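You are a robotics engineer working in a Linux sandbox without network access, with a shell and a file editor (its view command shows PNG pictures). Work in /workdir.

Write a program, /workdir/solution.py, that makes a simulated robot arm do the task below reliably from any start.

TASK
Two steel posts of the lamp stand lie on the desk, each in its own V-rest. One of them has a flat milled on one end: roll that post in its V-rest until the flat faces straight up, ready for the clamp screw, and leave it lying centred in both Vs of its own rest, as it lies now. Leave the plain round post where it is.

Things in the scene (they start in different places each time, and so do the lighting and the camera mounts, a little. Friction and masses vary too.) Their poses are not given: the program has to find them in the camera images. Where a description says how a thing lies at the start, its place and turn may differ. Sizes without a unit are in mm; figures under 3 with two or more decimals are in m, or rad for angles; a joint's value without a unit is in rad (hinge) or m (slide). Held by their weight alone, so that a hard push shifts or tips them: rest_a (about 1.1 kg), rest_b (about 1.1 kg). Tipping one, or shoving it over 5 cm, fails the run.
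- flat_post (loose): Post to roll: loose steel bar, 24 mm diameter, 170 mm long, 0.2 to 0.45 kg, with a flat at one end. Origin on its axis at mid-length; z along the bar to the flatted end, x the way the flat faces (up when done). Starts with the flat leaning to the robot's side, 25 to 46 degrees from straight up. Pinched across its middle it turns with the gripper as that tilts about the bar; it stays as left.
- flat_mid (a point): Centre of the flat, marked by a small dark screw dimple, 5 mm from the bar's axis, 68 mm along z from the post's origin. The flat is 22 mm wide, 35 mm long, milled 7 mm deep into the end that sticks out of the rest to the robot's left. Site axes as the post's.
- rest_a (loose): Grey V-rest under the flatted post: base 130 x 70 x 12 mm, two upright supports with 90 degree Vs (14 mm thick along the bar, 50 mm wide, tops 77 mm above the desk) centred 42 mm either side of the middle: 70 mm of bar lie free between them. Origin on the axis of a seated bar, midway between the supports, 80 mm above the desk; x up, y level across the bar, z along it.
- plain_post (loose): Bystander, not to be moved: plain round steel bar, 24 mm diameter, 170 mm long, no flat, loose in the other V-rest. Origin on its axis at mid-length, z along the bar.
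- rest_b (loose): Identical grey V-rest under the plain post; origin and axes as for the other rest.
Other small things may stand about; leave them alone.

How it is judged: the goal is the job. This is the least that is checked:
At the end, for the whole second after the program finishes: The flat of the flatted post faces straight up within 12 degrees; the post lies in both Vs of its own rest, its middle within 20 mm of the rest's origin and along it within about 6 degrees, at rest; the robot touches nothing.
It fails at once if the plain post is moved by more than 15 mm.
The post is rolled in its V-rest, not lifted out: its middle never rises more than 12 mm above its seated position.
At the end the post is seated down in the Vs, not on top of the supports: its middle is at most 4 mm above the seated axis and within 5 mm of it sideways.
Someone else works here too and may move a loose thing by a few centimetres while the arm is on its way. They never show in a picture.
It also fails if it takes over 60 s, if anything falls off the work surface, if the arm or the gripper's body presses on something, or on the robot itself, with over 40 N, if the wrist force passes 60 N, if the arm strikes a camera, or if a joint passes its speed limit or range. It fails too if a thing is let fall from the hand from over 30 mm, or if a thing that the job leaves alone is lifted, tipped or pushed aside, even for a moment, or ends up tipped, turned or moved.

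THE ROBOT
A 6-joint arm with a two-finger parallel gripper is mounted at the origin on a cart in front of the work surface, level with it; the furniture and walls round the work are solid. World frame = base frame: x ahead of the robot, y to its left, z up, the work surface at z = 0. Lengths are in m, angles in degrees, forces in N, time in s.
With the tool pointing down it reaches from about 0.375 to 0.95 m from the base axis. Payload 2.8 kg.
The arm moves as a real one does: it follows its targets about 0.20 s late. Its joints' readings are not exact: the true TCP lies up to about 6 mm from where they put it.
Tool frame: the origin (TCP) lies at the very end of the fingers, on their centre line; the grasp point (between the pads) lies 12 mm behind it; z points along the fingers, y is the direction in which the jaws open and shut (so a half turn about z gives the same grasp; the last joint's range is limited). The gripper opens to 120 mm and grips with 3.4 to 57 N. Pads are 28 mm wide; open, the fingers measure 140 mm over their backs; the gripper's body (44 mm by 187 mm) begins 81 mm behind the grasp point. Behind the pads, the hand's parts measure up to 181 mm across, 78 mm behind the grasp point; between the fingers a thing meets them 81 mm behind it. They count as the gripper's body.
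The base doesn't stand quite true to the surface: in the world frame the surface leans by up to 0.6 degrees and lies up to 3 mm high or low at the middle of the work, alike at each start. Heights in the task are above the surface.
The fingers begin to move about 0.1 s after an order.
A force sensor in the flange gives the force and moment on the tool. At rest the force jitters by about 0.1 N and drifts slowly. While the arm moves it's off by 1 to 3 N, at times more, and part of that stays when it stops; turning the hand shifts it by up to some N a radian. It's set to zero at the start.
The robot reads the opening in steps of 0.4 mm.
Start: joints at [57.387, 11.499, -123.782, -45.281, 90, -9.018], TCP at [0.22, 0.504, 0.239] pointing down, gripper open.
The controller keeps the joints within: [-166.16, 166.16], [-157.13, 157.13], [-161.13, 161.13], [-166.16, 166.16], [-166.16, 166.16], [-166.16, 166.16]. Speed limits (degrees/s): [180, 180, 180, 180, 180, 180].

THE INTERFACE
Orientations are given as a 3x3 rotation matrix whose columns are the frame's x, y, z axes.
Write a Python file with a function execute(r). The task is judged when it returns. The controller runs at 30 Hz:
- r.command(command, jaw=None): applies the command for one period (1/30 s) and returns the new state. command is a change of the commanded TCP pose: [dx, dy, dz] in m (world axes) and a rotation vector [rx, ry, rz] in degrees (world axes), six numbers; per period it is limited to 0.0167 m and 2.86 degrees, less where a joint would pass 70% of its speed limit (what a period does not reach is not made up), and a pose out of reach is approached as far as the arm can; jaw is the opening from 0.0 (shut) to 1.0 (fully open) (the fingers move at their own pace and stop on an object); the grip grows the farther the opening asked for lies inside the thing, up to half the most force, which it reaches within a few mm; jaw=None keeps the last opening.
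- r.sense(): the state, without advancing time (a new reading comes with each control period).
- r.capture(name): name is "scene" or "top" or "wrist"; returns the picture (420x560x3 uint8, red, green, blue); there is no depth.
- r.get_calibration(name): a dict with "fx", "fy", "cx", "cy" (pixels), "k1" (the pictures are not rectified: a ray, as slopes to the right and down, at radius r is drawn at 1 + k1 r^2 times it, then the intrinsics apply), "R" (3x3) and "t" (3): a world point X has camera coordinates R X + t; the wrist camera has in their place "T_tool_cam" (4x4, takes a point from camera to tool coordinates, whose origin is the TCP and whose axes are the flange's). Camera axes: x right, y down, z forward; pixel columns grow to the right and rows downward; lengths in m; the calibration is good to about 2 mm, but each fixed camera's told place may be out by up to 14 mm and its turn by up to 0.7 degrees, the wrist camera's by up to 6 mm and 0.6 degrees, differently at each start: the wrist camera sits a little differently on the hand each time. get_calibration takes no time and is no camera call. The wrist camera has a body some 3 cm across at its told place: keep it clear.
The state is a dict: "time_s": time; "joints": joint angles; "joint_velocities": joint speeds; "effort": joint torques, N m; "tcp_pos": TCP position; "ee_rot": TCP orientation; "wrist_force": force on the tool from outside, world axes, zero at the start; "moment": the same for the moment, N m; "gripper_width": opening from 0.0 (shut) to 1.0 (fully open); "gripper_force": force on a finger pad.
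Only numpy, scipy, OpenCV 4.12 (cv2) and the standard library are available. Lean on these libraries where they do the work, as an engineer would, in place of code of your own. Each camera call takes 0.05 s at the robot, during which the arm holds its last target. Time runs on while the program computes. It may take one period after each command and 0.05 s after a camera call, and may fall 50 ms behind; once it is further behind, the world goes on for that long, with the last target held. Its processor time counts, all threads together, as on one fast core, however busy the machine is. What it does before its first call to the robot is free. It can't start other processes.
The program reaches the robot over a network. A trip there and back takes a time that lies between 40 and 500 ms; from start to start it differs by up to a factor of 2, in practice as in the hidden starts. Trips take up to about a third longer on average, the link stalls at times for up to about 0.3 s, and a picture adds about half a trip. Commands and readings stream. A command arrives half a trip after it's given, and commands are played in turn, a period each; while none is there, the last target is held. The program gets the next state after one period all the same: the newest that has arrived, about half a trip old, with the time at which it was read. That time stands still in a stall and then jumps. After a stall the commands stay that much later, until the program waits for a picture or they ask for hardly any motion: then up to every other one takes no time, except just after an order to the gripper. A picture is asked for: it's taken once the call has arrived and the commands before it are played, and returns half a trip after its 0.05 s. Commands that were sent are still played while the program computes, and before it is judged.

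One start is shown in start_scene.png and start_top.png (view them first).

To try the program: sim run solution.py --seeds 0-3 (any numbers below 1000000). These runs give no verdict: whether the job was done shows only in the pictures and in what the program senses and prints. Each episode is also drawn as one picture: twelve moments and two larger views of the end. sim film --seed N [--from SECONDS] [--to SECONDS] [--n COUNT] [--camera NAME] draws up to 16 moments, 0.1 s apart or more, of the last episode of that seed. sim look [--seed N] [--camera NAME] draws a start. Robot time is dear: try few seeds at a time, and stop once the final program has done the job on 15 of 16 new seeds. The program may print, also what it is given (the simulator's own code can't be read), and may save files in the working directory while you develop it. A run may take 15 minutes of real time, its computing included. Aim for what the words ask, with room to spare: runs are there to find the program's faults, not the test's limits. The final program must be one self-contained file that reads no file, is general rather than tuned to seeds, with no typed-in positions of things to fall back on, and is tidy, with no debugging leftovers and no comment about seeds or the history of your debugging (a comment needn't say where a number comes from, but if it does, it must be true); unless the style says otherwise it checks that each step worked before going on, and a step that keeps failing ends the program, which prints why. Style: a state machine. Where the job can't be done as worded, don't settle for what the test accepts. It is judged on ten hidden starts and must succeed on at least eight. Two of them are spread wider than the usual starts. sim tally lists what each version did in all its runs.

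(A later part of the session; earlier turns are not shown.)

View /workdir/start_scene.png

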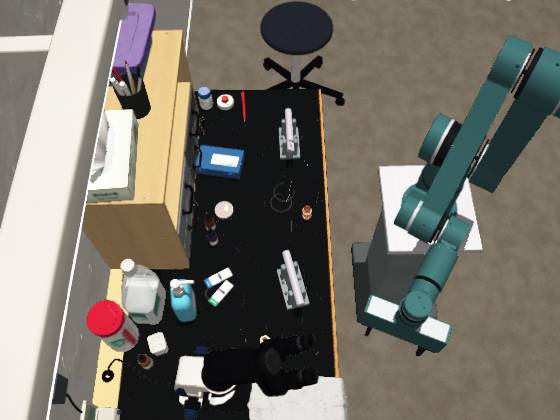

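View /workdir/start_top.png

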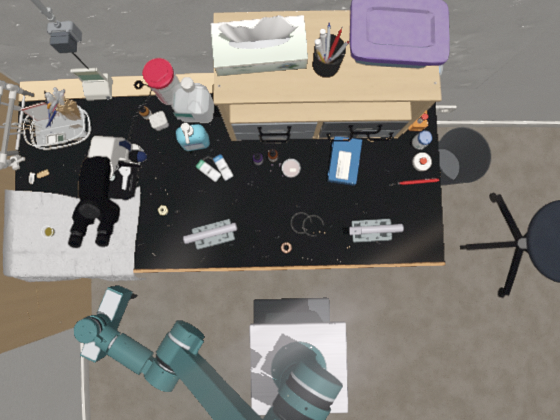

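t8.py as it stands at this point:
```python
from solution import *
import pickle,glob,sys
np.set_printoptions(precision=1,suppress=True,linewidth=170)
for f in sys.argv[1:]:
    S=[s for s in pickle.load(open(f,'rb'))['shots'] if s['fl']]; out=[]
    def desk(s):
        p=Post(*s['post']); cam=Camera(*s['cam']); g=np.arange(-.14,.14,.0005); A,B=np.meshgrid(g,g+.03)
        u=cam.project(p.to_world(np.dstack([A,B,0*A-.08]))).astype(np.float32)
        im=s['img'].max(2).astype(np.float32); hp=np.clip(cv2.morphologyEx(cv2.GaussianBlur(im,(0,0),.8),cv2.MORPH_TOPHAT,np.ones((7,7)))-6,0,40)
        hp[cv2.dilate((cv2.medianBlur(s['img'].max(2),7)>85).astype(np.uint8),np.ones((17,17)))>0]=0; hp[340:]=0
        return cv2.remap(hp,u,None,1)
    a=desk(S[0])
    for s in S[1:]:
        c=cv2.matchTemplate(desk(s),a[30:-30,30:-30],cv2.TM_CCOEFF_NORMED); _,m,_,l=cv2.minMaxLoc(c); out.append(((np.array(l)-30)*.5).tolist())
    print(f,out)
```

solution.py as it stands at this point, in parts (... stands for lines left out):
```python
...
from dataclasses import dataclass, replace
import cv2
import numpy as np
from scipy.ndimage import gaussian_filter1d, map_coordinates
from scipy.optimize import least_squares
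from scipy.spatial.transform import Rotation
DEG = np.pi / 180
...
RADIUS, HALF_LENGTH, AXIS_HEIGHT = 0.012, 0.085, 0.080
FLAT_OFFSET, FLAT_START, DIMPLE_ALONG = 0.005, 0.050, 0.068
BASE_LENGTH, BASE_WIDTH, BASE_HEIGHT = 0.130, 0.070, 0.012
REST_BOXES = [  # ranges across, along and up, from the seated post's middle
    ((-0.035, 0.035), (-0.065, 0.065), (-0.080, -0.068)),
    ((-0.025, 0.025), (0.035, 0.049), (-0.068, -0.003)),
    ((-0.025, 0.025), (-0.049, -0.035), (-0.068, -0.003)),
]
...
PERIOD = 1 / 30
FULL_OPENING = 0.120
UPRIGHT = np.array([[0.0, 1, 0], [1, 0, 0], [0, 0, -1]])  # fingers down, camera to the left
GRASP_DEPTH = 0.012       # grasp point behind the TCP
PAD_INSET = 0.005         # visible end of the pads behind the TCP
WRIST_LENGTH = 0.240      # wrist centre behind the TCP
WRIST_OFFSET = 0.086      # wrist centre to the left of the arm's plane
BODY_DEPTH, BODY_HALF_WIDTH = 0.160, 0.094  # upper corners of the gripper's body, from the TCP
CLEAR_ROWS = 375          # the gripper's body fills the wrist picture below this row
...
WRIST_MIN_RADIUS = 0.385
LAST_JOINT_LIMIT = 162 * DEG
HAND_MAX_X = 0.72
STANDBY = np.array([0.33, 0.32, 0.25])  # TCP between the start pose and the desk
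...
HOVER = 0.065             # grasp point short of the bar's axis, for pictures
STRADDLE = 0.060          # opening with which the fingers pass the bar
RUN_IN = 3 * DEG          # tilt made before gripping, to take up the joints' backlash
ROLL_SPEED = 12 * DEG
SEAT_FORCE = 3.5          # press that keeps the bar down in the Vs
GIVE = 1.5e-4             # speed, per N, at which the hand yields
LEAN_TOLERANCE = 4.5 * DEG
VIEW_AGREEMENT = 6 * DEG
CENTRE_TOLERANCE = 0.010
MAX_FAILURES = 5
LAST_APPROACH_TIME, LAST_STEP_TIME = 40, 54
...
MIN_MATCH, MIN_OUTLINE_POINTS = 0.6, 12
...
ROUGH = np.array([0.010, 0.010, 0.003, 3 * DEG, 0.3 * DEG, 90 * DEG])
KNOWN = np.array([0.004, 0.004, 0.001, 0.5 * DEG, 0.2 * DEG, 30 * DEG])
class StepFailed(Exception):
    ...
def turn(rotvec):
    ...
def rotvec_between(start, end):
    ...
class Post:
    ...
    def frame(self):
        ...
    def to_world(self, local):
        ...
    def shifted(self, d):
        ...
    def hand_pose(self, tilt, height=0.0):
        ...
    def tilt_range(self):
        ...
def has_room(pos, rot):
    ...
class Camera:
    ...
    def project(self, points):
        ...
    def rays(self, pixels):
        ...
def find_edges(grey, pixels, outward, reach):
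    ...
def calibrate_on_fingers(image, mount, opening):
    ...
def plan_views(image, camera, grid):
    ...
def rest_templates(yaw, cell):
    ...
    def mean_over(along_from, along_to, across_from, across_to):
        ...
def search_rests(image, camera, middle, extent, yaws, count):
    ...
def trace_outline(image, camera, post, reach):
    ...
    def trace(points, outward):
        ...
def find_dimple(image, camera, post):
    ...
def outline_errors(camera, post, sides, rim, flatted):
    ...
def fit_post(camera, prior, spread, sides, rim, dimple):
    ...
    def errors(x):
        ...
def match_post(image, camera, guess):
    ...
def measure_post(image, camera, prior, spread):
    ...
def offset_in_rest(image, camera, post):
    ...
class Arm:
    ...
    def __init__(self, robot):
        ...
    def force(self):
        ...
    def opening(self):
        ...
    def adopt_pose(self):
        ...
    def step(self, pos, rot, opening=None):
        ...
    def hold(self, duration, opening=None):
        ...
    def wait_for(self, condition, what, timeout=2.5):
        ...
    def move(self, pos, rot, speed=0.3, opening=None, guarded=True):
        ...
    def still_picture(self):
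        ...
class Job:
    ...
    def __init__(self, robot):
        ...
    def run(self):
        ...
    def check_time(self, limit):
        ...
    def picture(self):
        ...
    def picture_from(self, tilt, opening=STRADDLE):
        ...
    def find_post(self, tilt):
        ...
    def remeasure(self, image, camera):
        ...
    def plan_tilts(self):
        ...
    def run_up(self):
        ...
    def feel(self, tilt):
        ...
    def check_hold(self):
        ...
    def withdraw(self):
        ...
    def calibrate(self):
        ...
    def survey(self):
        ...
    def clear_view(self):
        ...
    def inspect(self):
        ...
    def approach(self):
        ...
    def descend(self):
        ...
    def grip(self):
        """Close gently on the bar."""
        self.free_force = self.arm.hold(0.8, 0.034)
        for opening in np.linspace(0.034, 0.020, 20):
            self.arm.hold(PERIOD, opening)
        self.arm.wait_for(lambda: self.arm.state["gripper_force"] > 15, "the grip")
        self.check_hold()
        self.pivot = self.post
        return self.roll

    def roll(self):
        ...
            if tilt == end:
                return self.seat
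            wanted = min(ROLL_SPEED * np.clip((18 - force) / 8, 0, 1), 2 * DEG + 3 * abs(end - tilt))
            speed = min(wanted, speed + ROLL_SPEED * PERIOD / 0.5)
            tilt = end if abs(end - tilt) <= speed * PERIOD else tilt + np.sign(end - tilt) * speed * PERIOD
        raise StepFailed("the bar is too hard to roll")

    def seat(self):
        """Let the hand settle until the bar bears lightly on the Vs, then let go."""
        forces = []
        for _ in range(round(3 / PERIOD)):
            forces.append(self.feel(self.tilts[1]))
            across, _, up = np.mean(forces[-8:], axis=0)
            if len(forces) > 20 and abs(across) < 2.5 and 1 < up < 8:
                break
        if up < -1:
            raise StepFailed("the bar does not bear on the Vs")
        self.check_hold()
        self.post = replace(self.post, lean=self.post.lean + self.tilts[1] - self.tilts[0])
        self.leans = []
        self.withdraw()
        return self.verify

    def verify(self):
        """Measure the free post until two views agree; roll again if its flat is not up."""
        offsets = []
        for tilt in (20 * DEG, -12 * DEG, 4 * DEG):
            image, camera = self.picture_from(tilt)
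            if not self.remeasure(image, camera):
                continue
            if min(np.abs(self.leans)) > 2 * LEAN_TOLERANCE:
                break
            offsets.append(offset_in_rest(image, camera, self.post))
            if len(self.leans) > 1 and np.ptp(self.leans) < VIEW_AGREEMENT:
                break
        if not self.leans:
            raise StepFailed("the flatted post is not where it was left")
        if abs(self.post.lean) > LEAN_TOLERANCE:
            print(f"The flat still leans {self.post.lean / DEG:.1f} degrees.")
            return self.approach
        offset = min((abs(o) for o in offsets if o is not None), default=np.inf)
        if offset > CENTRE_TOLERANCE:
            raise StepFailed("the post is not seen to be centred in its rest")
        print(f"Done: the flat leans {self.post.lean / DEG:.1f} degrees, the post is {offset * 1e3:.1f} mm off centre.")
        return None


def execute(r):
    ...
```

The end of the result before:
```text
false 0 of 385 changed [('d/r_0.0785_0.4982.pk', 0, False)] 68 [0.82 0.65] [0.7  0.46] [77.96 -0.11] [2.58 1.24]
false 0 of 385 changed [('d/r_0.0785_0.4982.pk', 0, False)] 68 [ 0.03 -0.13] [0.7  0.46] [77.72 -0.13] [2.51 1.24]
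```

```bash
cd /workdir; python3 -c "
from solution import *
import pickle
s=pickle.load(open('d/r_0.0785_0.4982.pk','rb'))['shots'][0]; print(measure_post(s['img'],Camera(*s['cam']),Post(*s['prior']),ROUGH))"; mkdir -p old2; mv d/r_* old2; cat solution.py hook.py > dev.py; sim run dev.py --seeds 100-107 | grep -v drawn
```

```text
(Post(centre=array([0.39219092, 0.21228233, 0.07744748]), yaw=np.float64(-0.22566789528025133), pitch=np.float64(-2.1828841546721796e-05), lean=np.float64(-1.3264517608513445e-19)), False)
seed 100: ran (26.19 s, 0.94 s of it while the program computed)
  peaks (forces smoothed over 0.04 s; joint_speed as a share of its limit): {'wrist_N': 9.46, 'joint_speed': 0.36}
  printed:
      5.0 [512.3 301.6  77.5] [-16.1   0.  -33.3] True True q [  21   28 -122  -61   90  -54]
      7.1 [511.1 301.   77.9] [-15.9  -0.1 -34.5] True True q [  29   37 -131  -92   76  -47]
      9.5 [512.1 301.3  77.9] [-16.1  -0.1 -34.4] True True q [  27   47 -127  -96   79  -49]
      touch at 24.3
      roll [ 12.1 -17.2] [17.8 17.2] F0 [-0.6 -1.   0. ] min [-3.8 -2.8 -1.5] max [-0.5  1.3  4. ] end [-2.2 -1.8  1.5] off [-0.9 -0.  -2.1] maxup -0.0
      20.3 [512.1 301.7  76.8] [-16.1  -0.    2.2] True True q [  17   32 -106  -31  101  -59]
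      22.8 [512.6 300.6  77.2] [-16.6  -0.2 -12.9] True True q [  26   33 -128  -80   82  -48]
      24.7 [513.  301.   77.6] [-16.2  -0.3  -0.4] True True q [  21   30 -118  -55   92  -53]
    Done: the flat leans -0.4 degrees, the post is 0.4 mm off centre.
    d/r_0.0219_0.4968.pk mount [ 0.   0.7 -0.7] top [array([ 496., -236.,   25.]), array([508., 288., -15.])]
seed 101: ran (26.47 s, 1.24 s of it while the program computed)
  peaks (forces smoothed over 0.04 s; joint_speed as a share of its limit): {'wrist_N': 10.78, 'joint_speed': 0.37}
  printed:
      5.7 [415.  101.6  78.5] [ 8.  0. -0.] True False q [   2   17 -147  -74   91  -98]
      8.2 [ 432.7 -139.2   77.3] [  3.5   0.1 -36.3] True True q [ -28   20 -143  -72   90 -123]
      10.1 [ 432.  -137.2   78. ] [  3.6   0.1 -36.7] True True q [ -34   31 -154 -106   98 -127]
      12.6 [ 433.1 -138.4   78.9] [  3.5   0.1 -36.3] True True q [ -32   45 -149 -113   96 -125]
      touch at 23.9
      roll [ 15.3 -12. ] [19.8 24.3] F0 [-2.1  0.2  0.7] min [-3.8 -1.  -2.4] max [1.6 1.6 4.9] end [-1.9  0.8  1.1] off [-0.4 -0.  -1.8] maxup -0.0
      22.4 [ 432.5 -139.    77.2] [ 3.5  0.2 -1.3] True True q [ -23   20 -126  -38   81 -115]
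      25.0 [ 432.5 -138.    77.3] [ 3.6  0.3 -0.9] True True q [ -34   28 -153 -101   97 -126]
    Done: the flat leans -1.1 degrees, the post is 0.2 mm off centre.
    d/r_0.0418_0.5132.pk mount [ 0.  -0.2  1.5] top [array([ 440., -140.,    5.]), array([420., 100.,  10.])]
seed 102: ran (24.77 s, 0.9 s of it while the program computed)
  peaks (forces smoothed over 0.04 s; joint_speed as a share of its limit): {'wrist_N': 9.91, 'joint_speed': 0.35}
  printed:
      5.6 [515.2 287.3  76.4] [ -6.8   0.1 -30.8] True True q [  21   31 -118  -59   91  -64]
      7.7 [512.  287.4  77.8] [ -6.6  -0.  -31.8] True True q [  26   37 -133  -96   80  -59]
      10.1 [514.4 287.6  78.5] [ -6.8   0.  -31.9] True True q [  24   47 -128  -99   82  -60]
      touch at 23.5
      roll [ 12.8 -15.9] [17.8 15.9] F0 [-0.5 -0.7 -0.1] min [-2.6 -2.4 -2.3] max [1.7 0.5 4.8] end [-1.  -1.5  1.7] off [-0.1 -0.  -2. ] maxup -0.0
      20.6 [514.6 288.   77.1] [-6.8  0.2  0.5] True True q [  17   32 -104  -28   98  -68]
      23.2 [513.8 287.4  78. ] [-6.7  0.1 -0.2] True True q [  24   33 -130  -83   84  -60]
    Done: the flat leans 0.1 degrees, the post is 0.5 mm off centre.
    d/r_0.1087_0.5032.pk mount [ 0.   0.7 -6.8] top [array([ 548., -284.,    5.]), array([532., 300.,  -5.])]
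seed 103: ran (29.61 s, 1.13 s of it while the program computed)
  peaks (forces smoothed over 0.04 s; joint_speed as a share of its limit): {'wrist_N': 9.1, 'joint_speed': 0.35}
  printed:
      6.0 [430.6  88.   76.8] [-2.1 -0.   0. ] True False q [   5   18 -144  -72   91  -85]
      9.5 [ 492.2 -303.8   76.8] [ 12.2   0.  -36.6] True True q [ -38   28 -125  -63   90 -138]
      11.8 [ 493.  -302.5   76.9] [ 12.   -0.1 -38.1] True True q [ -50   34 -135  -90  109 -150]
      14.4 [ 493.4 -302.6   77. ] [ 12.   -0.1 -37.7] True True q [ -46   45 -131  -96  106 -147]
      touch at 24.7
      roll [ 17.1 -18.8] [22.6 18.8] F0 [-2.6  0.9  0.9] min [-5.3 -1.3 -4.2] max [0.6 2.  6.2] end [-0.7  1.2  1.3] off [-1.4  0.  -1.5] maxup -0.0
      25.4 [ 492.5 -303.5   77. ] [12.3 -0.1  0.6] True True q [ -33   32 -109  -36   76 -133]
      28.1 [ 492.7 -302.6   76.5] [12.  -0.1 -2.3] True True q [ -45   31 -131  -78  100 -147]
    Done: the flat leans -0.9 degrees, the post is 0.1 mm off centre.
    d/r_0.0781_0.5173.pk mount [ 0.  -2.3 -1.3] top [array([436., 120.,   0.]), array([ 500., -276.,   10.])]
seed 104: ran (24.72 s, 0.99 s of it while the program computed)
  peaks (forces smoothed over 0.04 s; joint_speed as a share of its limit): {'wrist_N': 6.56, 'joint_speed': 0.36}
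  printed:
      5.0 [528.7 207.7  77.7] [-12.8   0.  -30.8] True True q [  14   27 -126  -63   91  -66]
      7.1 [526.9 207.9  78. ] [-12.8  -0.1 -31.3] True True q [  17   37 -136  -99   81  -61]
      9.5 [528.1 207.9  77.9] [-12.9  -0.1 -32. ] True True q [  16   46 -132 -102   83  -62]
      touch at 23.9
    seat failed: the bar does not bear on the Vs
      21.1 [527.2 207.7  77.4] [-12.9  -0.1  -2.6] True True q [  13   28 -126  -63   90  -64]
      23.2 [528.3 207.3  77.5] [-12.8  -0.1   0.3] True True q [   9   30 -108  -30   97  -69]
    Done: the flat leans -1.2 degrees, the post is 1.3 mm off centre.
    d/r_0.0869_0.4747.pk mount [-0.   1.7  0. ] top [array([ 512., -256.,   10.]), array([516., 220., -10.])]
seed 105: ran (26.1 s, 0.98 s of it while the program computed)
  peaks (forces smoothed over 0.04 s; joint_speed as a share of its limit): {'wrist_N': 7.23, 'joint_speed': 0.44}
  printed:
      5.6 [432.  280.2  76.5] [  0.7   0.1 -42.1] True True q [  25   25 -129  -65   91  -65]
      8.2 [429.8 279.9  77.8] [  1.   -0.  -42.6] True True q [  30   43 -147 -121   79  -63]
      10.9 [431.9 280.6  78.4] [  0.9  -0.  -42.5] True True q [  28   53 -141 -123   81  -65]
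      touch at 25.0
      roll [ 13.8 -21.3] [18.9 21.3] F0 [-2.6 -0.1  0.4] min [-2.8 -1.1 -1.9] max [3.4 1.4 5.6] end [ 0.1 -0.2  1.5] off [ 0.2 -0.  -1.8] maxup -0.0
      21.7 [431.4 281.8  76.1] [0.9 0.2 0.9] True True q [  20   25 -117  -33   96  -72]
      24.5 [432.  279.7  76.1] [ 0.9  0.1 -1.8] True True q [  27   31 -142  -93   85  -65]
    Done: the flat leans -0.4 degrees, the post is 0.5 mm off centre.
    d/r_0.1215_0.4998.pk mount [ 0.  -4.7  0.7] top [array([ 464., -156.,   -5.]), array([452., 304.,   0.])]
seed 106: ran (26.65 s, 1.05 s of it while the program computed)
  peaks (forces smoothed over 0.04 s; joint_speed as a share of its limit): {'wrist_N': 4.73, 'joint_speed': 0.36}
  printed:
      5.3 [405.7 178.1  76.9] [-4.6 -0.  -0. ] True False q [  12   18 -145  -73   91  -73]
      9.2 [ 502.9 -313.5   76.9] [ -1.4   0.  -24.1] True True q [ -41   30 -121  -60   90 -131]
      11.2 [ 502.9 -312.6   76.8] [ -1.6   0.  -27. ] True True q [ -46   34 -132  -86  100 -133]
      13.7 [ 504.1 -313.2   77. ] [ -1.6   0.  -26.9] True True q [ -44   44 -128  -91   99 -131]
      touch at 24.7
      roll [ 16.4 -13.5] [19.8 13.5] F0 [-2.7  0.2  1. ] min [-4.  -2.3  0.6] max [-1.   1.1  4.3] end [-1.4 -0.8  3.1] off [-0.9 -0.  -0.6] maxup -0.0
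      22.6 [ 503.1 -313.    76.6] [-1.4  0.1  2.6] True True q [ -35   34 -103  -30   79 -122]
      25.1 [ 502.9 -312.4   76.5] [-1.7  0.   0.1] True True q [ -44   32 -130  -81   98 -132]
    Done: the flat leans 1.3 degrees, the post is 0.1 mm off centre.
    d/r_0.0312_0.5132.pk mount [ 0.  -0.2  0.1] top [array([408., 176.,  -5.]), array([ 504., -320.,    0.])]
seed 107: ran (26.52 s, 1.11 s of it while the program computed)
  peaks (forces smoothed over 0.04 s; joint_speed as a share of its limit): {'wrist_N': 9.97, 'joint_speed': 0.5}
  printed:
      6.3 [504.1 113.3  77.1] [  8.4   0.1 -44.9] True True q [   2   23 -133  -66   91  -98]
      9.0 [503.  113.5  77.9] [  8.5   0.1 -45.2] True True q [   1   49 -149 -133   93  -96]
      11.6 [505.4 113.5  79.2] [  8.6   0.2 -45.3] True True q [   2   56 -142 -130   92  -96]
      touch at 25.4
      roll [ 14.4 -22.6] [19.5 22.6] F0 [-1.6  0.  -1.2] min [-2.2 -1.3 -5. ] max [3.1 1.3 5.9] end [-1.5 -0.9  1.1] off [ 0.1  0.  -3. ] maxup -0.0
      22.3 [505.9 113.7  77.4] [8.7 0.3 0.4] True True q [   4   26 -114  -30   88  -94]
      24.9 [505.3 113.5  77.2] [ 8.7  0.4 -2.7] True True q [   2   31 -143  -96   91  -96]
    Done: the flat leans -1.1 degrees, the post is 1.3 mm off centre.
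    d/r_0.0711_0.5045.pk mount [-0.  -1.  -3.1] top [array([508., 100.,  10.]), array([ 440., -220.,    0.])]
8 run
```

```bash
cd /workdir; python3 -c "
import pickle,numpy as np,glob
np.set_printoptions(precision=1,suppress=True,linewidth=170)
for f in ('d/r_0.0869_0.4747.pk','d/r_0.0711_0.5045.pk','d/r_0.0418_0.5132.pk'):
    d=pickle.load(open(f,'rb')); F=np.array(d['feel']) if d['feel'] else d['rolls'][0]; print(f); print(F[::9])
    T=F[-1,0]
    L=d['log']; f0=np.mean([s['wrist_force'] for s in L if F[0,0]-1.3<s['time_s']<F[0,0]-.9],0)
    for s in [s for s in L if T-.2<s['time_s']<T+1.2][::4]: print(round(s['time_s'],2),s['wrist_force']-f0,s['tcp_pos']*1e3,round(s['gripper_width']*120))
"; python3 t8.py d/r_*
```

```text
d/r_0.0869_0.4747.pk
[[ 12.2 -15.6  -1.6  -0.6   0.5  -0.   -0.   -0. ]
 [ 12.5 -14.4  -2.   -0.9   0.7  -0.    0.   -0.1]
 [ 12.7 -11.2  -2.   -0.7   1.5  -0.1   0.   -0.2]
 [ 13.   -7.6  -3.1  -1.    2.6  -0.2   0.   -0.3]
 [ 13.3  -4.   -2.8  -0.4   1.9  -0.3   0.   -0.4]
 [ 13.7  -0.4  -2.1   0.2   0.4  -0.4   0.   -0.5]
 [ 13.9   3.2  -0.7   0.8   0.3  -0.4   0.   -0.6]
 [ 14.3   6.8  -1.3   0.2   1.   -0.4   0.   -0.7]
 [ 14.5  10.4  -1.   -0.1   0.6  -0.4   0.   -0.9]
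 [ 14.8  13.7  -1.8  -0.7   1.4  -0.4   0.   -1. ]
 [ 15.2  15.3  -0.9  -0.6   1.6  -0.4   0.   -1. ]
 [ 15.4  15.6  -2.6  -0.6   2.6  -0.4   0.   -1.1]
 [ 15.7  15.6  -3.5  -1.4   5.4  -0.5   0.   -1. ]
 [ 16.1  15.6  -4.5  -1.8   4.8  -0.7   0.   -1. ]
 [ 16.4  15.6  -4.6  -1.9   5.2  -0.8   0.   -0.9]
 [ 16.7  15.6  -5.1  -2.    5.1  -1.    0.   -0.8]
 [ 16.9  15.6  -4.8  -2.2   4.7  -1.2   0.   -0.8]
 [ 17.3  15.6  -4.7  -2.2   4.7  -1.4   0.   -0.7]
 [ 17.5  15.6  -2.7  -0.6  -0.5  -1.5   0.   -0.7]
 [ 17.9  15.6  -1.5  -0.2  -2.9  -1.5   0.   -1. ]
 [ 18.2  15.6  -0.6  -0.8  -2.8  -1.5   0.   -1.3]]
18.1 [-0.7 -0.3 -2.8] [524.6 208.6  66.1] 24
18.24 [-0.4  0.1 -2.4] [524.3 208.6  66. ] 24
18.39 [-0.3  0.5 -2.7] [523.8 208.5  65.7] 24
18.52 [-0.6  0.1 -3.1] [523.8 208.5  65.7] 24
18.62 [-0.4  0.2 -2.8] [523.8 208.5  65.7] 24
18.79 [-0.4  0.2  0.3] [524.7 208.7  66.3] 46
18.93 [ 0.  -0.1 -0.6] [524.6 208.7  66.3] 59
19.03 [-0.7 -0.2 -0.8] [524.3 208.7  66. ] 60
19.18 [-0.6 -0.2 -0.6] [524.3 208.7  66. ] 60
19.32 [-0.7 -0.7 -0.7] [524.4 208.7  66.1] 60
19.42 [-0.3 -0.1 -0.8] [522.  208.1  67.1] 60
d/r_0.0711_0.5045.pk
[[ 14.4 -22.6  -1.6   0.   -1.2  -0.    0.   -0. ]
 [ 14.7 -21.4  -1.1  -0.1  -1.2  -0.    0.   -0.2]
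 [ 14.9 -18.2  -1.    0.3  -1.3  -0.   -0.   -0.4]
 [ 15.3 -14.6  -0.1  -0.2  -2.5  -0.   -0.   -0.7]
 [ 15.5 -11.    1.   -0.3  -2.6  -0.   -0.   -1. ]
 [ 15.9  -7.4   1.1   1.3  -2.   -0.   -0.   -1.2]
 [ 16.1  -3.8   0.9  -0.3  -2.1  -0.   -0.   -1.5]
 [ 16.5  -0.2   1.   -0.1  -2.4  -0.   -0.   -1.7]
 [ 16.8   3.4   1.6  -0.2  -2.1   0.   -0.   -2. ]
 [ 17.1   7.    1.4  -0.1  -1.1   0.1  -0.   -2.2]
 [ 17.4  10.6   1.1   0.3   0.1   0.1  -0.   -2.4]
 [ 17.7  14.2  -0.3  -0.5   2.4   0.1  -0.   -2.5]
 [ 17.9  17.8  -0.5   0.1   3.7   0.1   0.   -2.5]
 [ 18.2  21.   -0.9  -0.8   5.4   0.1   0.   -2.4]
 [ 18.6  22.4  -1.   -0.4   5.2   0.1   0.   -2.3]
 [ 18.9  22.6   2.8  -0.4  -4.2   0.1   0.   -2.5]
 [ 19.2  22.6   0.5  -1.   -5.    0.1   0.   -2.8]
 [ 19.5  22.6  -1.5  -0.6   1.    0.1   0.   -3. ]]
19.33 [-1.4 -0.7  0.5] [500.4 112.2  66.4] 24
19.43 [-1.7 -0.7  1.2] [500.9 112.5  66.3] 24
19.56 [-2.  -1.3  3.5] [501.2 112.6  66.2] 24
19.57 [-2.6 -1.3  3.4] [501.2 112.6  66.2] 24
19.86 [-3.3 -1.8  6.7] [501.5 112.8  66.1] 24
19.95 [-3.3 -1.6  7.2] [501.5 112.8  66.1] 24
20.08 [-3.6 -1.6  7.4] [501.5 112.8  66.1] 24
20.25 [ 0.2 -0.5 -1.6] [500.8 112.9  65.2] 39
20.4 [ 1.  -0.4 -1. ] [500.9 113.   65.1] 59
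20.51 [ 0.5 -0.1 -1.2] [501.2 113.   65.3] 60
20.64 [ 0.7 -0.3 -1.4] [501.1 112.9  65.2] 60
d/r_0.0418_0.5132.pk
[[ 15.3 -12.   -2.1   0.2   0.7  -0.    0.   -0. ]
 [ 15.6 -10.8  -2.1   0.6   1.1  -0.1  -0.   -0.1]
 [ 15.8  -7.6  -3.5   1.4   2.8  -0.1  -0.   -0.2]
 [ 16.2  -4.   -3.2   0.6   3.7  -0.2  -0.   -0.2]
 [ 16.4  -0.4  -2.5  -0.1   1.8  -0.3   0.   -0.2]
 [ 16.8   3.2   0.1  -0.9  -0.1  -0.3   0.   -0.4]
 [ 17.1   6.8   0.2   0.6  -0.9  -0.3   0.   -0.5]
 [ 17.3  10.4   0.5   0.2  -0.3  -0.3   0.   -0.7]
 [ 17.7  14.    0.2  -0.1  -0.7  -0.3   0.   -0.9]
 [ 17.9  17.6   0.2  -0.4   0.   -0.3   0.   -1.1]
 [ 18.3  21.2   0.6   0.1   1.   -0.3   0.   -1.2]
 [ 18.6  23.5   0.5  -0.7   2.4  -0.3  -0.   -1.3]
 [ 18.8  24.3   0.4  -0.7   3.4  -0.3   0.   -1.3]
 [ 19.1  24.3  -1.   -0.7  -1.8  -0.3   0.   -1.4]
 [ 19.4  24.3  -0.8  -0.5  -1.1  -0.3  -0.   -1.7]
 [ 19.7  24.3  -2.7   1.2   2.2  -0.4  -0.   -1.8]]
19.62 [-1.5  0.3 -0.1] [ 427.8 -138.8   67. ] 24
19.73 [-2.9  0.9  3.4] [ 427.8 -138.9   66.9] 24
19.88 [-4.3  1.7  7.3] [ 427.8 -138.9   66.8] 24
20.01 [-4.8  2.3  9.5] [ 427.8 -138.9   66.8] 24
20.11 [-5.5  2.7 10. ] [ 427.9 -138.9   66.8] 24
20.27 [-0.9  0.5  1.6] [ 428.2 -138.8   66.6] 27
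20.42 [-1.3 -0.2  1.5] [ 427.9 -139.    66.3] 56
20.55 [-1.1  0.9  1.4] [ 427.9 -138.9   66.3] 60
20.65 [-1.4  0.1  1.7] [ 427.8 -138.8   66.2] 60
20.75 [-1.2  0.5  2. ] [ 427.9 -138.8   66.3] 60
20.95 [-1.3 -0.9 -0.1] [ 427.8 -137.9   68.3] 60
d/r_0.0219_0.4968.pk [[0.0, 0.0], [-0.5, 0.5], [-1.0, 0.0], [-2.5, 1.0], [-1.0, 1.0]]
d/r_0.0312_0.5132.pk [[0.0, 0.0], [0.0, 0.0], [-0.5, -1.0], [-0.5, -1.0]]
d/r_0.0418_0.5132.pk [[0.5, 0.0], [0.0, -0.5], [0.0, -0.5], [0.0, -0.5]]
d/r_0.0711_0.5045.pk [[0.0, -0.5], [0.0, -0.5], [-2.0, 0.0], [-2.0, -0.5]]
d/r_0.0781_0.5173.pk [[0.5, 0.5], [0.0, 0.0], [-0.5, 0.0], [0.0, 0.0]]
d/r_0.0869_0.4747.pk [[0.0, 0.0], [-0.5, 0.5], [0.0, 1.0], [0.0, 0.5]]
d/r_0.1087_0.5032.pk [[0.0, 0.0], [0.0, 0.0], [-0.5, -0.5], [0.0, -0.5]]
d/r_0.1215_0.4998.pk [[0.0, 0.0], [0.0, 0.0], [-1.0, 0.0], [-1.5, 0.0]]
```

```bash
cd /workdir; python3 - <<'E'
s=open('solution.py').read()
i=s.index("    def seat(self)"); j=s.index("        self.check_hold()\n        self.post = replace")
s=s[:i]+'''    def seat(self):
        """Let the hand settle until the Vs push back, more upwards than sideways, then let go."""
        forces = []
        for _ in range(round(4 / PERIOD)):
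            forces.append(self.feel(self.tilts[1]))
            across, _, up = np.mean(forces[-6:], axis=0)
            if len(forces) > 24 and up > 0.5 and abs(across) < up + 2:
                break
        else:
            raise StepFailed("the bar does not bear on the Vs")
'''+s[j:]
s=s.replace('''        print(f"Done: the flat leans {self.post.lean / DEG:.1f} degrees, the post is {offset * 1e3:.1f} mm off centre.")''','''        print(f"Done: the flat leans {self.post.lean / DEG:.1f} degrees "
              f"and the post is {offset * 1e3:.1f} mm off centre.")''')
open('solution.py','w').write(s)
E
cat solution.py; sim run solution.py --seeds 200-207 | grep -v drawn
```

```text
"""Roll the flatted post in its V-rest until its flat faces straight up.

The top camera finds the two rests. The wrist camera, calibrated on the fingertips,
tells the posts apart by the screw dimple and measures the flat's lean from where the
dimple lies between the bar's edges. The gripper pinches the bar's middle and tilts
about the bar's axis, yielding to the wrist force so that the bar stays lightly seated.
The lean is measured again after letting go, and corrected if need be.

Units are m, rad, N and s.
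"""
from dataclasses import dataclass, replace

import cv2
import numpy as np
from scipy.ndimage import gaussian_filter1d, map_coordinates
from scipy.optimize import least_squares
from scipy.spatial.transform import Rotation

DEG = np.pi / 180

# Post and rest.
RADIUS, HALF_LENGTH, AXIS_HEIGHT = 0.012, 0.085, 0.080
FLAT_OFFSET, FLAT_START, DIMPLE_ALONG = 0.005, 0.050, 0.068
BASE_LENGTH, BASE_WIDTH, BASE_HEIGHT = 0.130, 0.070, 0.012
REST_BOXES = [  # ranges across, along and up, from the seated post's middle
    ((-0.035, 0.035), (-0.065, 0.065), (-0.080, -0.068)),
    ((-0.025, 0.025), (0.035, 0.049), (-0.068, -0.003)),
    ((-0.025, 0.025), (-0.049, -0.035), (-0.068, -0.003)),
]

# Robot.
PERIOD = 1 / 30
FULL_OPENING = 0.120
UPRIGHT = np.array([[0.0, 1, 0], [1, 0, 0], [0, 0, -1]])  # fingers down, camera to the left
GRASP_DEPTH = 0.012       # grasp point behind the TCP
PAD_INSET = 0.005         # visible end of the pads behind the TCP
WRIST_LENGTH = 0.240      # wrist centre behind the TCP
WRIST_OFFSET = 0.086      # wrist centre to the left of the arm's plane
BODY_DEPTH, BODY_HALF_WIDTH = 0.160, 0.094  # upper corners of the gripper's body, from the TCP
CLEAR_ROWS = 375          # the gripper's body fills the wrist picture below this row

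# Room that the arm keeps to.
WRIST_MIN_RADIUS = 0.385
LAST_JOINT_LIMIT = 162 * DEG
HAND_MAX_X = 0.72
STANDBY = np.array([0.33, 0.32, 0.25])  # TCP between the start pose and the desk

# Plan.
HOVER = 0.065             # grasp point short of the bar's axis, for pictures
STRADDLE = 0.060          # opening with which the fingers pass the bar
RUN_IN = 3 * DEG          # tilt made before gripping, to take up the joints' backlash
ROLL_SPEED = 12 * DEG
SEAT_FORCE = 3.5          # press that keeps the bar down in the Vs
GIVE = 1.5e-4             # speed, per N, at which the hand yields
LEAN_TOLERANCE = 4.5 * DEG
VIEW_AGREEMENT = 6 * DEG
CENTRE_TOLERANCE = 0.010
MAX_FAILURES = 5
LAST_APPROACH_TIME, LAST_STEP_TIME = 40, 54

# Vision.
MIN_MATCH, MIN_OUTLINE_POINTS = 0.6, 12
# How far a fit may be expected to move a post: x, y, z, yaw, pitch, lean.
ROUGH = np.array([0.010, 0.010, 0.003, 3 * DEG, 0.3 * DEG, 90 * DEG])
KNOWN = np.array([0.004, 0.004, 0.001, 0.5 * DEG, 0.2 * DEG, 30 * DEG])


class StepFailed(Exception):
    """A step did not give the result that it was checked for."""


def turn(rotvec):
    return Rotation.from_rotvec(rotvec).as_matrix()


def rotvec_between(start, end):
    return Rotation.from_matrix(end @ start.T).as_rotvec()


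# ------------------------------------------------------------------ geometry

@dataclass(frozen=True)
class Post:
    """Pose of a post; lean > 0 turns the flat away from the robot."""
    centre: np.ndarray
    yaw: float
    pitch: float = 0.0
    lean: float = 0.0

    @property
    def frame(self):
        """Columns: across the bar (away from the robot), along it (to the left), up."""
        return Rotation.from_euler("ZX", [self.yaw, self.pitch]).as_matrix()

    def to_world(self, local):
        return self.centre + np.asarray(local) @ self.frame.T

    def shifted(self, d):
        return Post(self.centre + d[:3], self.yaw + d[3], self.pitch + d[4], self.lean + d[5])

    def hand_pose(self, tilt, height=0.0):
        """TCP pose with the jaws across the bar, tilted about it (same sense as the lean).

        The grasp point is `height` short of the bar's axis and the camera is over the flat.
        """
        rot = turn([0, 0, self.yaw]) @ turn([0, tilt, 0]) @ UPRIGHT
        return self.centre + (GRASP_DEPTH - height) * rot[:, 2], rot

    def tilt_range(self):
        """The least and the greatest tilt for which the arm has room at this post."""
        tilts = [tilt for tilt in np.arange(-33, 47) * DEG
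                 if all(has_room(*self.hand_pose(tilt, height)) for height in (0, HOVER))]
        if not tilts:
            raise StepFailed("the post lies outside the arm's room")
        return tilts[0], tilts[-1]


def has_room(pos, rot):
    """Whether a TCP pose keeps off the arm's base, its last joint's stop and the back of the desk."""
    wrist = pos - WRIST_LENGTH * rot[:, 2]
    radius = np.hypot(*wrist[:2])
    if radius < WRIST_MIN_RADIUS:
        return False
    heading = np.arctan2(wrist[1], wrist[0]) - np.arcsin(WRIST_OFFSET / radius)
    fifth_axis = np.cross(rot[:, 2], [-np.sin(heading), np.cos(heading), 0])
    last_joint = np.arctan2(fifth_axis @ rot[:, 1], fifth_axis @ rot[:, 0])
    front = max(pos[0] - BODY_DEPTH * rot[0, 2] + BODY_HALF_WIDTH * abs(rot[0, 1]), wrist[0] + 0.06)
    return abs(last_joint) < LAST_JOINT_LIMIT and front < HAND_MAX_X


@dataclass(frozen=True)
class Camera:
    """Lens data and pose (camera to world) of a camera."""
    lens: dict
    rot: np.ndarray
    pos: np.ndarray

    def project(self, points):
        local = (np.asarray(points) - self.pos) @ self.rot
        slope = local[..., :2] / local[..., 2:]
        r2 = np.minimum((slope ** 2).sum(-1, keepdims=True), 2.0)
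        lens = self.lens
        return slope * (1 + lens["k1"] * r2) * [lens["fx"], lens["fy"]] + [lens["cx"], lens["cy"]]

    def rays(self, pixels):
        """World directions of the rays through the pixels, scaled to unit depth."""
        if not len(pixels):
            return np.empty((0, 3))
        lens = self.lens
        matrix = np.array([[lens["fx"], 0, lens["cx"]], [0, lens["fy"], lens["cy"]], [0, 0, 1]])
        slope = cv2.undistortPoints(np.reshape(pixels, (-1, 1, 2)).astype(float), matrix,
                                    np.array([lens["k1"], 0, 0, 0]))[:, 0]
        return np.column_stack([slope, np.ones(len(slope))]) @ self.rot.T


# -------------------------------------------------------------------- vision

def find_edges(grey, pixels, outward, reach):
    """Sub-pixel steps from bright to dark along `outward`, within `reach` of the pixels.

    Returns the places of the steps and which of them are clear.
    """
    outward = outward / np.linalg.norm(outward, axis=1, keepdims=True)
    step, pad = 0.25, 10
    offsets = np.arange(-reach - pad * step, reach + (pad + 0.5) * step, step)
    lines = pixels[:, None] + offsets[:, None] * outward[:, None]
    profiles = map_coordinates(grey, [lines[..., 1], lines[..., 0]], order=1, mode="nearest")
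    # On a log scale the bar's dim outline outweighs the corner of the brightly lit flat.
    fall = -gaussian_filter1d(np.log(profiles + 5), 0.6 / step, axis=1, order=1)
    rows, peak = np.arange(len(pixels)), fall[:, pad:-pad].argmax(1) + pad
    before, at, after = (fall[rows, peak + k] for k in (-1, 0, 1))
    shift = np.clip((before - after) / (2 * np.minimum(before - 2 * at + after, -1e-6)), -1, 1)
    edges = pixels + (offsets[peak] + shift * step)[:, None] * outward
    bright, dark = profiles[rows, peak - pad], profiles[rows, peak + pad]
    return edges, (at >= np.maximum(before, after)) & (bright > 1.4 * dark + 12)


def calibrate_on_fingers(image, mount, opening):
    """Correct the wrist camera's place on the hand from the fingertips' inner edges.

    `mount` is the camera in tool coordinates. The gap between the edges gives their
    distance, and the line midway between them runs through the TCP.
    """
    grey = image.max(2).astype(np.float32)
    for reach in (20, 5):
        rays, clear = [], True
        for side in (-1, 1):
            tip = [[x, side * opening / 2, -PAD_INSET] for x in np.linspace(-0.006, 0.006, 21)]
            edges, found = find_edges(grey, mount.project(tip), np.tile([side, 0.0], (len(tip), 1)), reach)
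            rays.append(mount.rays(edges))
            clear &= found
        if clear.sum() < 8:
            raise StepFailed("the fingertips are not clear in the wrist picture")
        left, right = rays[0][clear], rays[1][clear]
        middle = mount.pos + (left + right) / 2 * opening / (right - left)[:, 1:2]
        error = np.median(middle, axis=0) * [0, 1, 1] + [0, 0, PAD_INSET]
        if np.abs(error).max() > 0.012:
            raise StepFailed("the fingertips are not where the wrist camera should see them")
        mount = replace(mount, pos=mount.pos - error)
    return mount


def plan_views(image, camera, grid):
    """How pale and colourless the picture is over an x, y grid, at base and at bar height."""
    low, high = image.min(2).astype(np.float32), image.max(2).astype(np.float32)
    desk = np.percentile(low[::4, ::4], 15)
    pale = np.clip((low - desk - 20) / 40, 0, 1) * np.clip((0.35 - (high - low) / (high + 1)) / 0.15, 0, 1)
    maps = [camera.project(np.dstack([grid, np.full(grid.shape[:2], z)])) for z in (BASE_HEIGHT, AXIS_HEIGHT)]
    return [cv2.remap(pale, pixels.astype(np.float32), None, cv2.INTER_LINEAR) for pixels in maps]


def rest_templates(yaw, cell):
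    """Filters for a rest's base and its bar, pale on the dark desk; a perfect match sums to 1."""
    ticks = np.arange(-int(0.105 / cell), int(0.105 / cell) + 1) * cell
    along = np.abs(ticks * np.cos(yaw) - ticks[:, None] * np.sin(yaw))
    across = np.abs(ticks[:, None] * np.cos(yaw) + ticks * np.sin(yaw))

    def mean_over(along_from, along_to, across_from, across_to):
        area = (along >= along_from) & (along < along_to) & (across >= across_from) & (across < across_to)
        return (area / area.sum()).astype(np.float32)

    base = mean_over(0, BASE_LENGTH / 2, 0, BASE_WIDTH / 2) - mean_over(0, BASE_LENGTH / 2, 0.040, 0.055)
    bar = (mean_over(0, HALF_LENGTH, 0, RADIUS) + mean_over(0.070, HALF_LENGTH, 0, RADIUS)
           - mean_over(0.087, 0.100, 0, 0.025))
    return base / 2, bar / 4


def search_rests(image, camera, middle, extent, yaws, count):
    """The best matches, at most `count`, of a rest with its post within `extent` of `middle`."""
    cell, border = 0.004, 26
    xs, ys = (m + np.arange(-int(e / cell) - border, int(e / cell) + border + 1) * cell
              for m, e in zip(middle, extent))
    grid = np.dstack(np.meshgrid(xs, ys, indexing="ij"))
    views = plan_views(image, camera, grid)
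    scores = np.array([sum(cv2.filter2D(view, -1, template)
                           for view, template in zip(views, rest_templates(yaw, cell))) for yaw in yaws])
    inner = slice(border, -border)
    scores, grid = scores[:, inner, inner], grid[inner, inner]
    found = []
    while len(found) < count and scores.max() > MIN_MATCH:
        k, i, j = np.unravel_index(scores.argmax(), scores.shape)
        found.append(Post(np.append(grid[i, j], AXIS_HEIGHT), yaws[k]))
        scores[:, np.linalg.norm(grid - grid[i, j], axis=2) < HALF_LENGTH] = -np.inf
    return found


def trace_outline(image, camera, post, reach):
    """Rays that graze the bar's sides, and its right-hand rim, where the desk is behind it."""
    grey = image.min(2).astype(np.float32)
    blocked = np.zeros(grey.shape, np.uint8)
    for box in REST_BOXES:
        corners = post.to_world(np.stack(np.meshgrid(*box), -1).reshape(-1, 3))
        cv2.fillConvexPoly(blocked, cv2.convexHull(camera.project(corners).round().astype(np.int32)), 1)
    blocked = cv2.dilate(blocked, np.ones((7, 7), np.uint8))
    blocked[CLEAR_ROWS:] = 1

    def trace(points, outward):
        pixels = camera.project(points)
        edges, clear = find_edges(grey, pixels, camera.project(points + 1e-3 * outward) - pixels, reach)
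        hidden = map_coordinates(blocked, [edges[:, 1], edges[:, 0]], order=0, cval=1) > 0
        return camera.rays(edges[clear & ~hidden])

    axis = post.frame[:, 1]
    side = np.cross(axis, camera.pos - post.centre)
    side /= np.linalg.norm(side)
    stations = np.r_[np.arange(-0.080, 0.070, 0.003), np.arange(0.070, 0.083, 0.001)]
    spine = post.centre + stations[:, None] * axis
    outward = np.repeat([side, -side], len(spine), axis=0)
    arc = np.linspace(-0.6, 0.6, 9)[:, None]
    rim = post.centre - HALF_LENGTH * axis + RADIUS * (np.cos(arc) * np.cross(side, axis) + np.sin(arc) * side)
    return trace(np.vstack([spine, spine]) + RADIUS * outward, outward), trace(rim, -axis)


def find_dimple(image, camera, post):
    """Pixel of the dark round spot on the bar's left-hand end, or None if it shows none."""
    spot = post.to_world([0, DIMPLE_ALONG, 0])
    mm = camera.lens["fx"] * 1e-3 / np.linalg.norm(spot - camera.pos)  # pixels per mm
    size = 2 * int(3.5 * mm) + 1
    grey = cv2.GaussianBlur(cv2.cvtColor(image, cv2.COLOR_RGB2GRAY).astype(np.float32), (0, 0), 0.7)
    ground = cv2.morphologyEx(grey, cv2.MORPH_CLOSE, cv2.getStructuringElement(cv2.MORPH_ELLIPSE, (size, size)))
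    darkness = 1 - grey / (ground + 1)
    angles = np.arange(0, 360, 15) * DEG
    ring = 4 * mm * np.column_stack([np.cos(angles), np.sin(angles)])
    for level in (0.17, 0.10, 0.06):  # bright light washes the spot out
        _, labels, stats, centres = cv2.connectedComponentsWithStats((darkness > level).astype(np.uint8))
        distance = np.linalg.norm(centres - camera.project(spot), axis=1) / mm
        width, height, area = stats[:, 2] / mm, stats[:, 3] / mm, stats[:, 4] / mm ** 2
        likely = np.flatnonzero((distance < 9) & (width > 2.4) & (height > 4) & (np.maximum(width, height) < 7.5)
                                & (area > 0.6 * width * height))
        for label in likely:
            blob = labels == label
            x, y = (centres[label] + ring).T
            if map_coordinates(grey, [y, x], order=1).min() * (1 - level) < np.percentile(grey[blob], 10):
                continue  # the corner of a shadow, not a spot with bright steel all round it
            weight = cv2.dilate(blob.astype(np.uint8), np.ones((3, 3))) * np.clip(darkness - level / 2, 0, level)
            moments = cv2.moments(weight)
            return np.array([moments["m10"], moments["m01"]]) / moments["m00"]
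    return None


def outline_errors(camera, post, sides, rim, flatted):
    """How far, in pixels, the grazing rays pass outside the post, and where along it."""
    frame = post.frame
    eye = (camera.pos - post.centre) @ frame

    rays = sides @ frame
    depth = -(rays[:, ::2] @ eye[::2]) / (rays[:, ::2] ** 2).sum(1)
    across, along, up = (eye + depth[:, None] * rays).T
    cut = np.maximum(np.arccos(FLAT_OFFSET / RADIUS) - np.abs(np.arctan2(across, up) - post.lean), 0)
    outline = RADIUS * np.where(flatted & (along > FLAT_START), np.cos(cut), 1)
    side_errors = (np.hypot(across, up) - outline) / depth

    rays = rim @ frame
    depth = (-HALF_LENGTH - eye[1]) / rays[:, 1]
    across, _, up = (eye + depth[:, None] * rays).T
    slant = np.abs(rays[:, 1]) / np.linalg.norm(rays, axis=1)
< truncated lines 317-403 >
...end(self.force)
        return np.mean(forces[-6:], axis=0)

    def wait_for(self, condition, what, timeout=2.5):
        for _ in range(round(timeout / PERIOD)):
            if condition():
                return
            self.step(self.pos, self.rot)
        raise StepFailed(f"timed out waiting for {what}")

    def move(self, pos, rot, speed=0.3, opening=None, guarded=True):
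        """Move in a straight line; if `guarded`, go back to the start on meeting something."""
        start_pos, start_rot, start_force = self.pos, self.rot, self.force
        rotvec = rotvec_between(start_rot, rot)
        duration = 1.5 * max(np.linalg.norm(pos - start_pos) / speed, np.linalg.norm(rotvec) / (35 * DEG), 0.25)
        for u in np.linspace(0, 1, round(duration / PERIOD) + 1)[1:]:
            s = u * u * (3 - 2 * u)
            self.step(start_pos + s * (pos - start_pos), turn(s * rotvec) @ start_rot, opening)
            if guarded and np.linalg.norm(self.force - start_force) > 12:
                self.move(start_pos, start_rot, speed, guarded=False)
                raise StepFailed("the hand met something on its way")

    def still_picture(self):
        """A wrist picture taken with the arm at rest."""
        for _ in range(3):
            self.hold(0.55)
            image = self.robot.capture("wrist")
            self.state = self.robot.sense()
            if (np.abs(self.state["joint_velocities"]).max() < 1.5
                    and np.linalg.norm(self.state["tcp_pos"] - self.pos) < 0.015):
                self.adopt_pose()
                return image
        self.adopt_pose()
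        raise StepFailed("the arm did not come to rest at its target")


# ------------------------------------------------------------- state machine

class Job:
    """Each state is a method that checks its own result and returns the next state."""

    def __init__(self, robot):
        self.robot, self.arm = robot, Arm(robot)
        self.failures = 0
        self.mount = None       # wrist camera in tool coordinates
        self.post = None        # the post being looked at or worked on
        self.other = None       # the other post
        self.leans = []         # measurements of the lean since the post was last touched
        self.tilts = None       # the hand's tilt at the start and at the end of the roll
        self.hand_low = False   # whether the fingers are down beside the bar
        self.free_force = None  # wrist force just before gripping
        self.pivot = None       # the post's axis as the closed hand feels it

    def run(self):
        recovery = {self.calibrate: self.calibrate, self.survey: self.survey, self.inspect: self.clear_view,
                    self.clear_view: self.clear_view}
        state = self.calibrate
        while state is not None:
            try:
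                state = state()
            except StepFailed as error:
                self.failures += 1
                print(f"{state.__name__} failed: {error}")
                self.withdraw()
                if self.failures >= MAX_FAILURES or self.arm.state["time_s"] > LAST_APPROACH_TIME:
                    print("Stopping: the job is not confirmed done.")
                    return
                state = recovery.get(state, self.inspect)

    # Helpers.

    def check_time(self, limit):
        if self.arm.state["time_s"] > limit:
            raise StepFailed("there is no time left")

    def picture(self):
        image = self.arm.still_picture()
        return image, Camera(self.mount.lens, self.arm.rot @ self.mount.rot,
                             self.arm.pos + self.arm.rot @ self.mount.pos)

    def picture_from(self, tilt, opening=STRADDLE):
        """Hover over the post, as near to this tilt as there is room for, and take a picture."""
        self.check_time(LAST_STEP_TIME)
        self.arm.move(*self.post.hand_pose(np.clip(tilt, *self.post.tilt_range()), HOVER), opening=opening)
        return self.picture()

    def find_post(self, tilt):
        """Find the post from above, following it if it lies elsewhere; returns whether it has a dimple."""
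        for _ in range(3):
            image, camera = self.picture_from(tilt, FULL_OPENING)
            rough = match_post(image, camera, self.post)
            post, flatted = measure_post(image, camera, rough, ROUGH)
            in_view = np.linalg.norm(rough.centre - self.post.centre) < 0.04
            self.post = post or rough
            if post and in_view:
                return flatted
        raise StepFailed("the post's outline is not clear in the wrist picture")

    def remeasure(self, image, camera):
        """Refine the flatted post's pose and lean; returns whether it was seen where expected."""
        post, flatted = measure_post(image, camera, self.post, KNOWN)
        if flatted:
            self.leans.append(post.lean)
            self.post = replace(post, lean=float(np.median(self.leans)))
        return flatted

    def plan_tilts(self):
        """Tilts before and after the roll: as even about upright as there is room for."""
        least, most = self.post.tilt_range()
        across, along, _ = (self.other.centre - self.post.centre) @ self.post.frame
        if 0 < across < 0.22 and abs(along) < 0.16:
            most = min(most, 30 * DEG)  # keeps the gripper's body above the other post
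        amount = -self.post.lean
        if amount > 0:
            start = max(min(-amount / 2, most - amount), least + RUN_IN)
        else:
            start = min(max(-amount / 2, least - amount), most - RUN_IN)
        return start, float(np.clip(start + amount, least, most))

    def run_up(self):
        """The tilt from which the open hand runs in to the start of the roll."""
        return self.tilts[0] + RUN_IN * np.sign(self.post.lean)

    def feel(self, tilt):
        """One period with the bar in hand, yielding to the rest; returns the force across, along, up."""
        self.check_time(LAST_STEP_TIME + 2)
        frame = self.pivot.frame
        force = (self.arm.force - self.free_force) @ frame
        if np.linalg.norm(force) > 35:
            raise StepFailed("the bar is jammed")
        push = np.array([force[0] - np.clip(force[0], -1, 1), 0, force[2] - SEAT_FORCE])
        centre = self.pivot.centre + frame @ push * GIVE * PERIOD
        self.pivot = replace(self.pivot, centre=np.clip(centre, self.post.centre - 0.006, self.post.centre + 0.006))
        self.arm.step(*self.pivot.hand_pose(tilt))
        return force

    def check_hold(self):
        if abs(self.arm.opening - 2 * RADIUS) > 0.002:
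            raise StepFailed("the fingers are not closed on the bar")

    def withdraw(self):
        """Let go, if holding, and draw the fingers back clear of the bar."""
        if self.hand_low:
            arm = self.arm
            arm.hold(0.5, STRADDLE)
            arm.move(arm.pos - HOVER * arm.rot[:, 2], arm.rot, speed=0.15, guarded=False)
            self.hand_low = False

    # States.

    def calibrate(self):
        """Find the wrist camera's true place; a retry puts the fingers against another background."""
        opening = (0.080, 0.060, 0.095)[self.failures % 3]
        self.arm.hold(0.2, opening)
        image = self.arm.still_picture()
        if abs(self.arm.opening - opening) > 0.001:
            raise StepFailed("the fingers have not reached their opening")
        lens = self.robot.get_calibration("wrist")
        told = np.array(lens["T_tool_cam"])
        self.mount = calibrate_on_fingers(image, Camera(lens, told[:3, :3], told[:3, 3]), self.arm.opening)
        return self.survey

    def survey(self):
        """Find both rests with the top camera."""
        lens = self.robot.get_calibration("top")
        rot = np.array(lens["R"]).T
        camera = Camera(lens, rot, -rot @ lens["t"])
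        posts = search_rests(self.robot.capture("top"), camera, (0.52, 0.0), (0.22, 0.5),
                             np.arange(-45, 46, 5) * DEG, 2)
        if len(posts) < 2:
            raise StepFailed("the top camera does not show two rests")
        self.post, self.other = sorted(posts, key=lambda post: -post.centre[1])
        self.arm.move(STANDBY, UPRIGHT, opening=FULL_OPENING)
        return self.inspect

    def clear_view(self):
        """Take the arm out of the top camera's view of the desk."""
        self.arm.move(STANDBY, UPRIGHT)
        return self.survey

    def inspect(self):
        """Look for the dimple on each post in turn; a second round looks from a little nearer the robot."""
        for tilt in (0, 0, -10 * DEG, -10 * DEG):
            if self.find_post(tilt):
                self.leans = [self.post.lean]
                return self.approach if abs(self.post.lean) > LEAN_TOLERANCE else self.verify
            self.post, self.other = self.other, self.post
        raise StepFailed("neither post shows a dimple")

    def approach(self):
        """Hover at the tilt that the roll begins with and measure the post again."""
        self.check_time(LAST_APPROACH_TIME)
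        self.tilts = self.plan_tilts()
        if not self.remeasure(*self.picture_from(self.run_up())):
            raise StepFailed("the flatted post is not where it was")
        return self.descend

    def descend(self):
        """Straddle the bar, check that it has not been moved, and centre the fingers on it."""
        self.tilts = self.plan_tilts()
        self.hand_low = True
        self.arm.move(*self.post.hand_pose(self.run_up()), speed=0.1, opening=STRADDLE)
        self.arm.move(*self.post.hand_pose(self.tilts[0]))
        if not self.remeasure(*self.picture()):
            raise StepFailed("the flatted post is not between the fingers")
        self.tilts = self.plan_tilts()
        self.arm.move(*self.post.hand_pose(self.run_up()), opening=0.040)
        self.arm.move(*self.post.hand_pose(self.tilts[0]))
        return self.grip

    def grip(self):
        """Close gently on the bar."""
        self.free_force = self.arm.hold(0.8, 0.034)
        for opening in np.linspace(0.034, 0.020, 20):
            self.arm.hold(PERIOD, opening)
        self.arm.wait_for(lambda: self.arm.state["gripper_force"] > 15, "the grip")
        self.check_hold()
        self.pivot = self.post
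        return self.roll

    def roll(self):
        """Tilt about the bar's axis, more slowly the harder the rest pushes back."""
        tilt, end = self.tilts
        speed = 0.0
        for _ in range(round(9 / PERIOD)):
            force = np.linalg.norm(self.feel(tilt))
            if tilt == end:
                return self.seat
            wanted = min(ROLL_SPEED * np.clip((18 - force) / 8, 0, 1), 2 * DEG + 3 * abs(end - tilt))
            speed = min(wanted, speed + ROLL_SPEED * PERIOD / 0.5)
            tilt = end if abs(end - tilt) <= speed * PERIOD else tilt + np.sign(end - tilt) * speed * PERIOD
        raise StepFailed("the bar is too hard to roll")

    def seat(self):
        """Let the hand settle until the Vs push back, more upwards than sideways, then let go."""
        forces = []
        for _ in range(round(4 / PERIOD)):
            forces.append(self.feel(self.tilts[1]))
            across, _, up = np.mean(forces[-6:], axis=0)
            if len(forces) > 24 and up > 0.5 and abs(across) < up + 2:
                break
        else:
            raise StepFailed("the bar does not bear on the Vs")
        self.check_hold()
        self.post = replace(self.post, lean=self.post.lean + self.tilts[1] - self.tilts[0])
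        self.leans = []
        self.withdraw()
        return self.verify

    def verify(self):
        """Measure the free post until two views agree; roll again if its flat is not up."""
        offsets = []
        for tilt in (20 * DEG, -12 * DEG, 4 * DEG):
            image, camera = self.picture_from(tilt)
            if not self.remeasure(image, camera):
                continue
            if min(np.abs(self.leans)) > 2 * LEAN_TOLERANCE:
                break
            offsets.append(offset_in_rest(image, camera, self.post))
            if len(self.leans) > 1 and np.ptp(self.leans) < VIEW_AGREEMENT:
                break
        if not self.leans:
            raise StepFailed("the flatted post is not where it was left")
        if abs(self.post.lean) > LEAN_TOLERANCE:
            print(f"The flat still leans {self.post.lean / DEG:.1f} degrees.")
            return self.approach
        offset = min((abs(o) for o in offsets if o is not None), default=np.inf)
        if offset > CENTRE_TOLERANCE:
            raise StepFailed("the post is not seen to be centred in its rest")
        print(f"Done: the flat leans {self.post.lean / DEG:.1f} degrees "
              f"and the post is {offset * 1e3:.1f} mm off centre.")
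        return None


def execute(r):
    Job(r).run()
seed 200: ran (40.3 s, 0.95 s of it while the program computed)
  peaks (forces smoothed over 0.04 s; joint_speed as a share of its limit): {'wrist_N': 9.4, 'joint_speed': 0.44}
  printed:
    seat failed: the bar does not bear on the Vs
    Done: the flat leans 2.1 degrees and the post is 0.6 mm off centre.
seed 201: ran (24.56 s, 0.81 s of it while the program computed)
  peaks (forces smoothed over 0.04 s; joint_speed as a share of its limit): {'wrist_N': 8.24, 'joint_speed': 0.42}
  printed:
    Done: the flat leans 0.7 degrees and the post is 0.1 mm off centre.
seed 202: ran (26.34 s, 0.72 s of it while the program computed)
  peaks (forces smoothed over 0.04 s; joint_speed as a share of its limit): {'wrist_N': 10.45, 'joint_speed': 0.48}
  printed:
    Done: the flat leans -0.4 degrees and the post is 0.5 mm off centre.
seed 203: ran (26.61 s, 0.87 s of it while the program computed)
  peaks (forces smoothed over 0.04 s; joint_speed as a share of its limit): {'wrist_N': 7.53, 'joint_speed': 0.34}
  printed:
    Done: the flat leans -0.4 degrees and the post is 0.5 mm off centre.
seed 204: ran (23.17 s, 0.57 s of it while the program computed)
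  peaks (forces smoothed over 0.04 s; joint_speed as a share of its limit): {'wrist_N': 10.6, 'joint_speed': 0.43}
  printed:
    Done: the flat leans -0.1 degrees and the post is 0.0 mm off centre.
seed 205: ran (25.12 s, 0.78 s of it while the program computed)
  peaks (forces smoothed over 0.04 s; joint_speed as a share of its limit): {'wrist_N': 13.73, 'joint_speed': 0.44}
  printed:
    Done: the flat leans -2.1 degrees and the post is 0.1 mm off centre.
seed 206: ran (22.07 s, 0.77 s of it while the program computed)
  peaks (forces smoothed over 0.04 s; joint_speed as a share of its limit): {'wrist_N': 9.74, 'joint_speed': 0.44}
  printed:
    Done: the flat leans 0.2 degrees and the post is 1.0 mm off centre.
seed 207: ran (23.79 s, 0.69 s of it while the program computed)
  peaks (forces smoothed over 0.04 s; joint_speed as a share of its limit): {'wrist_N': 7.21, 'joint_speed': 0.47}
  printed:
    Done: the flat leans -2.1 degrees and the post is 0.6 mm off centre.
8 run
```

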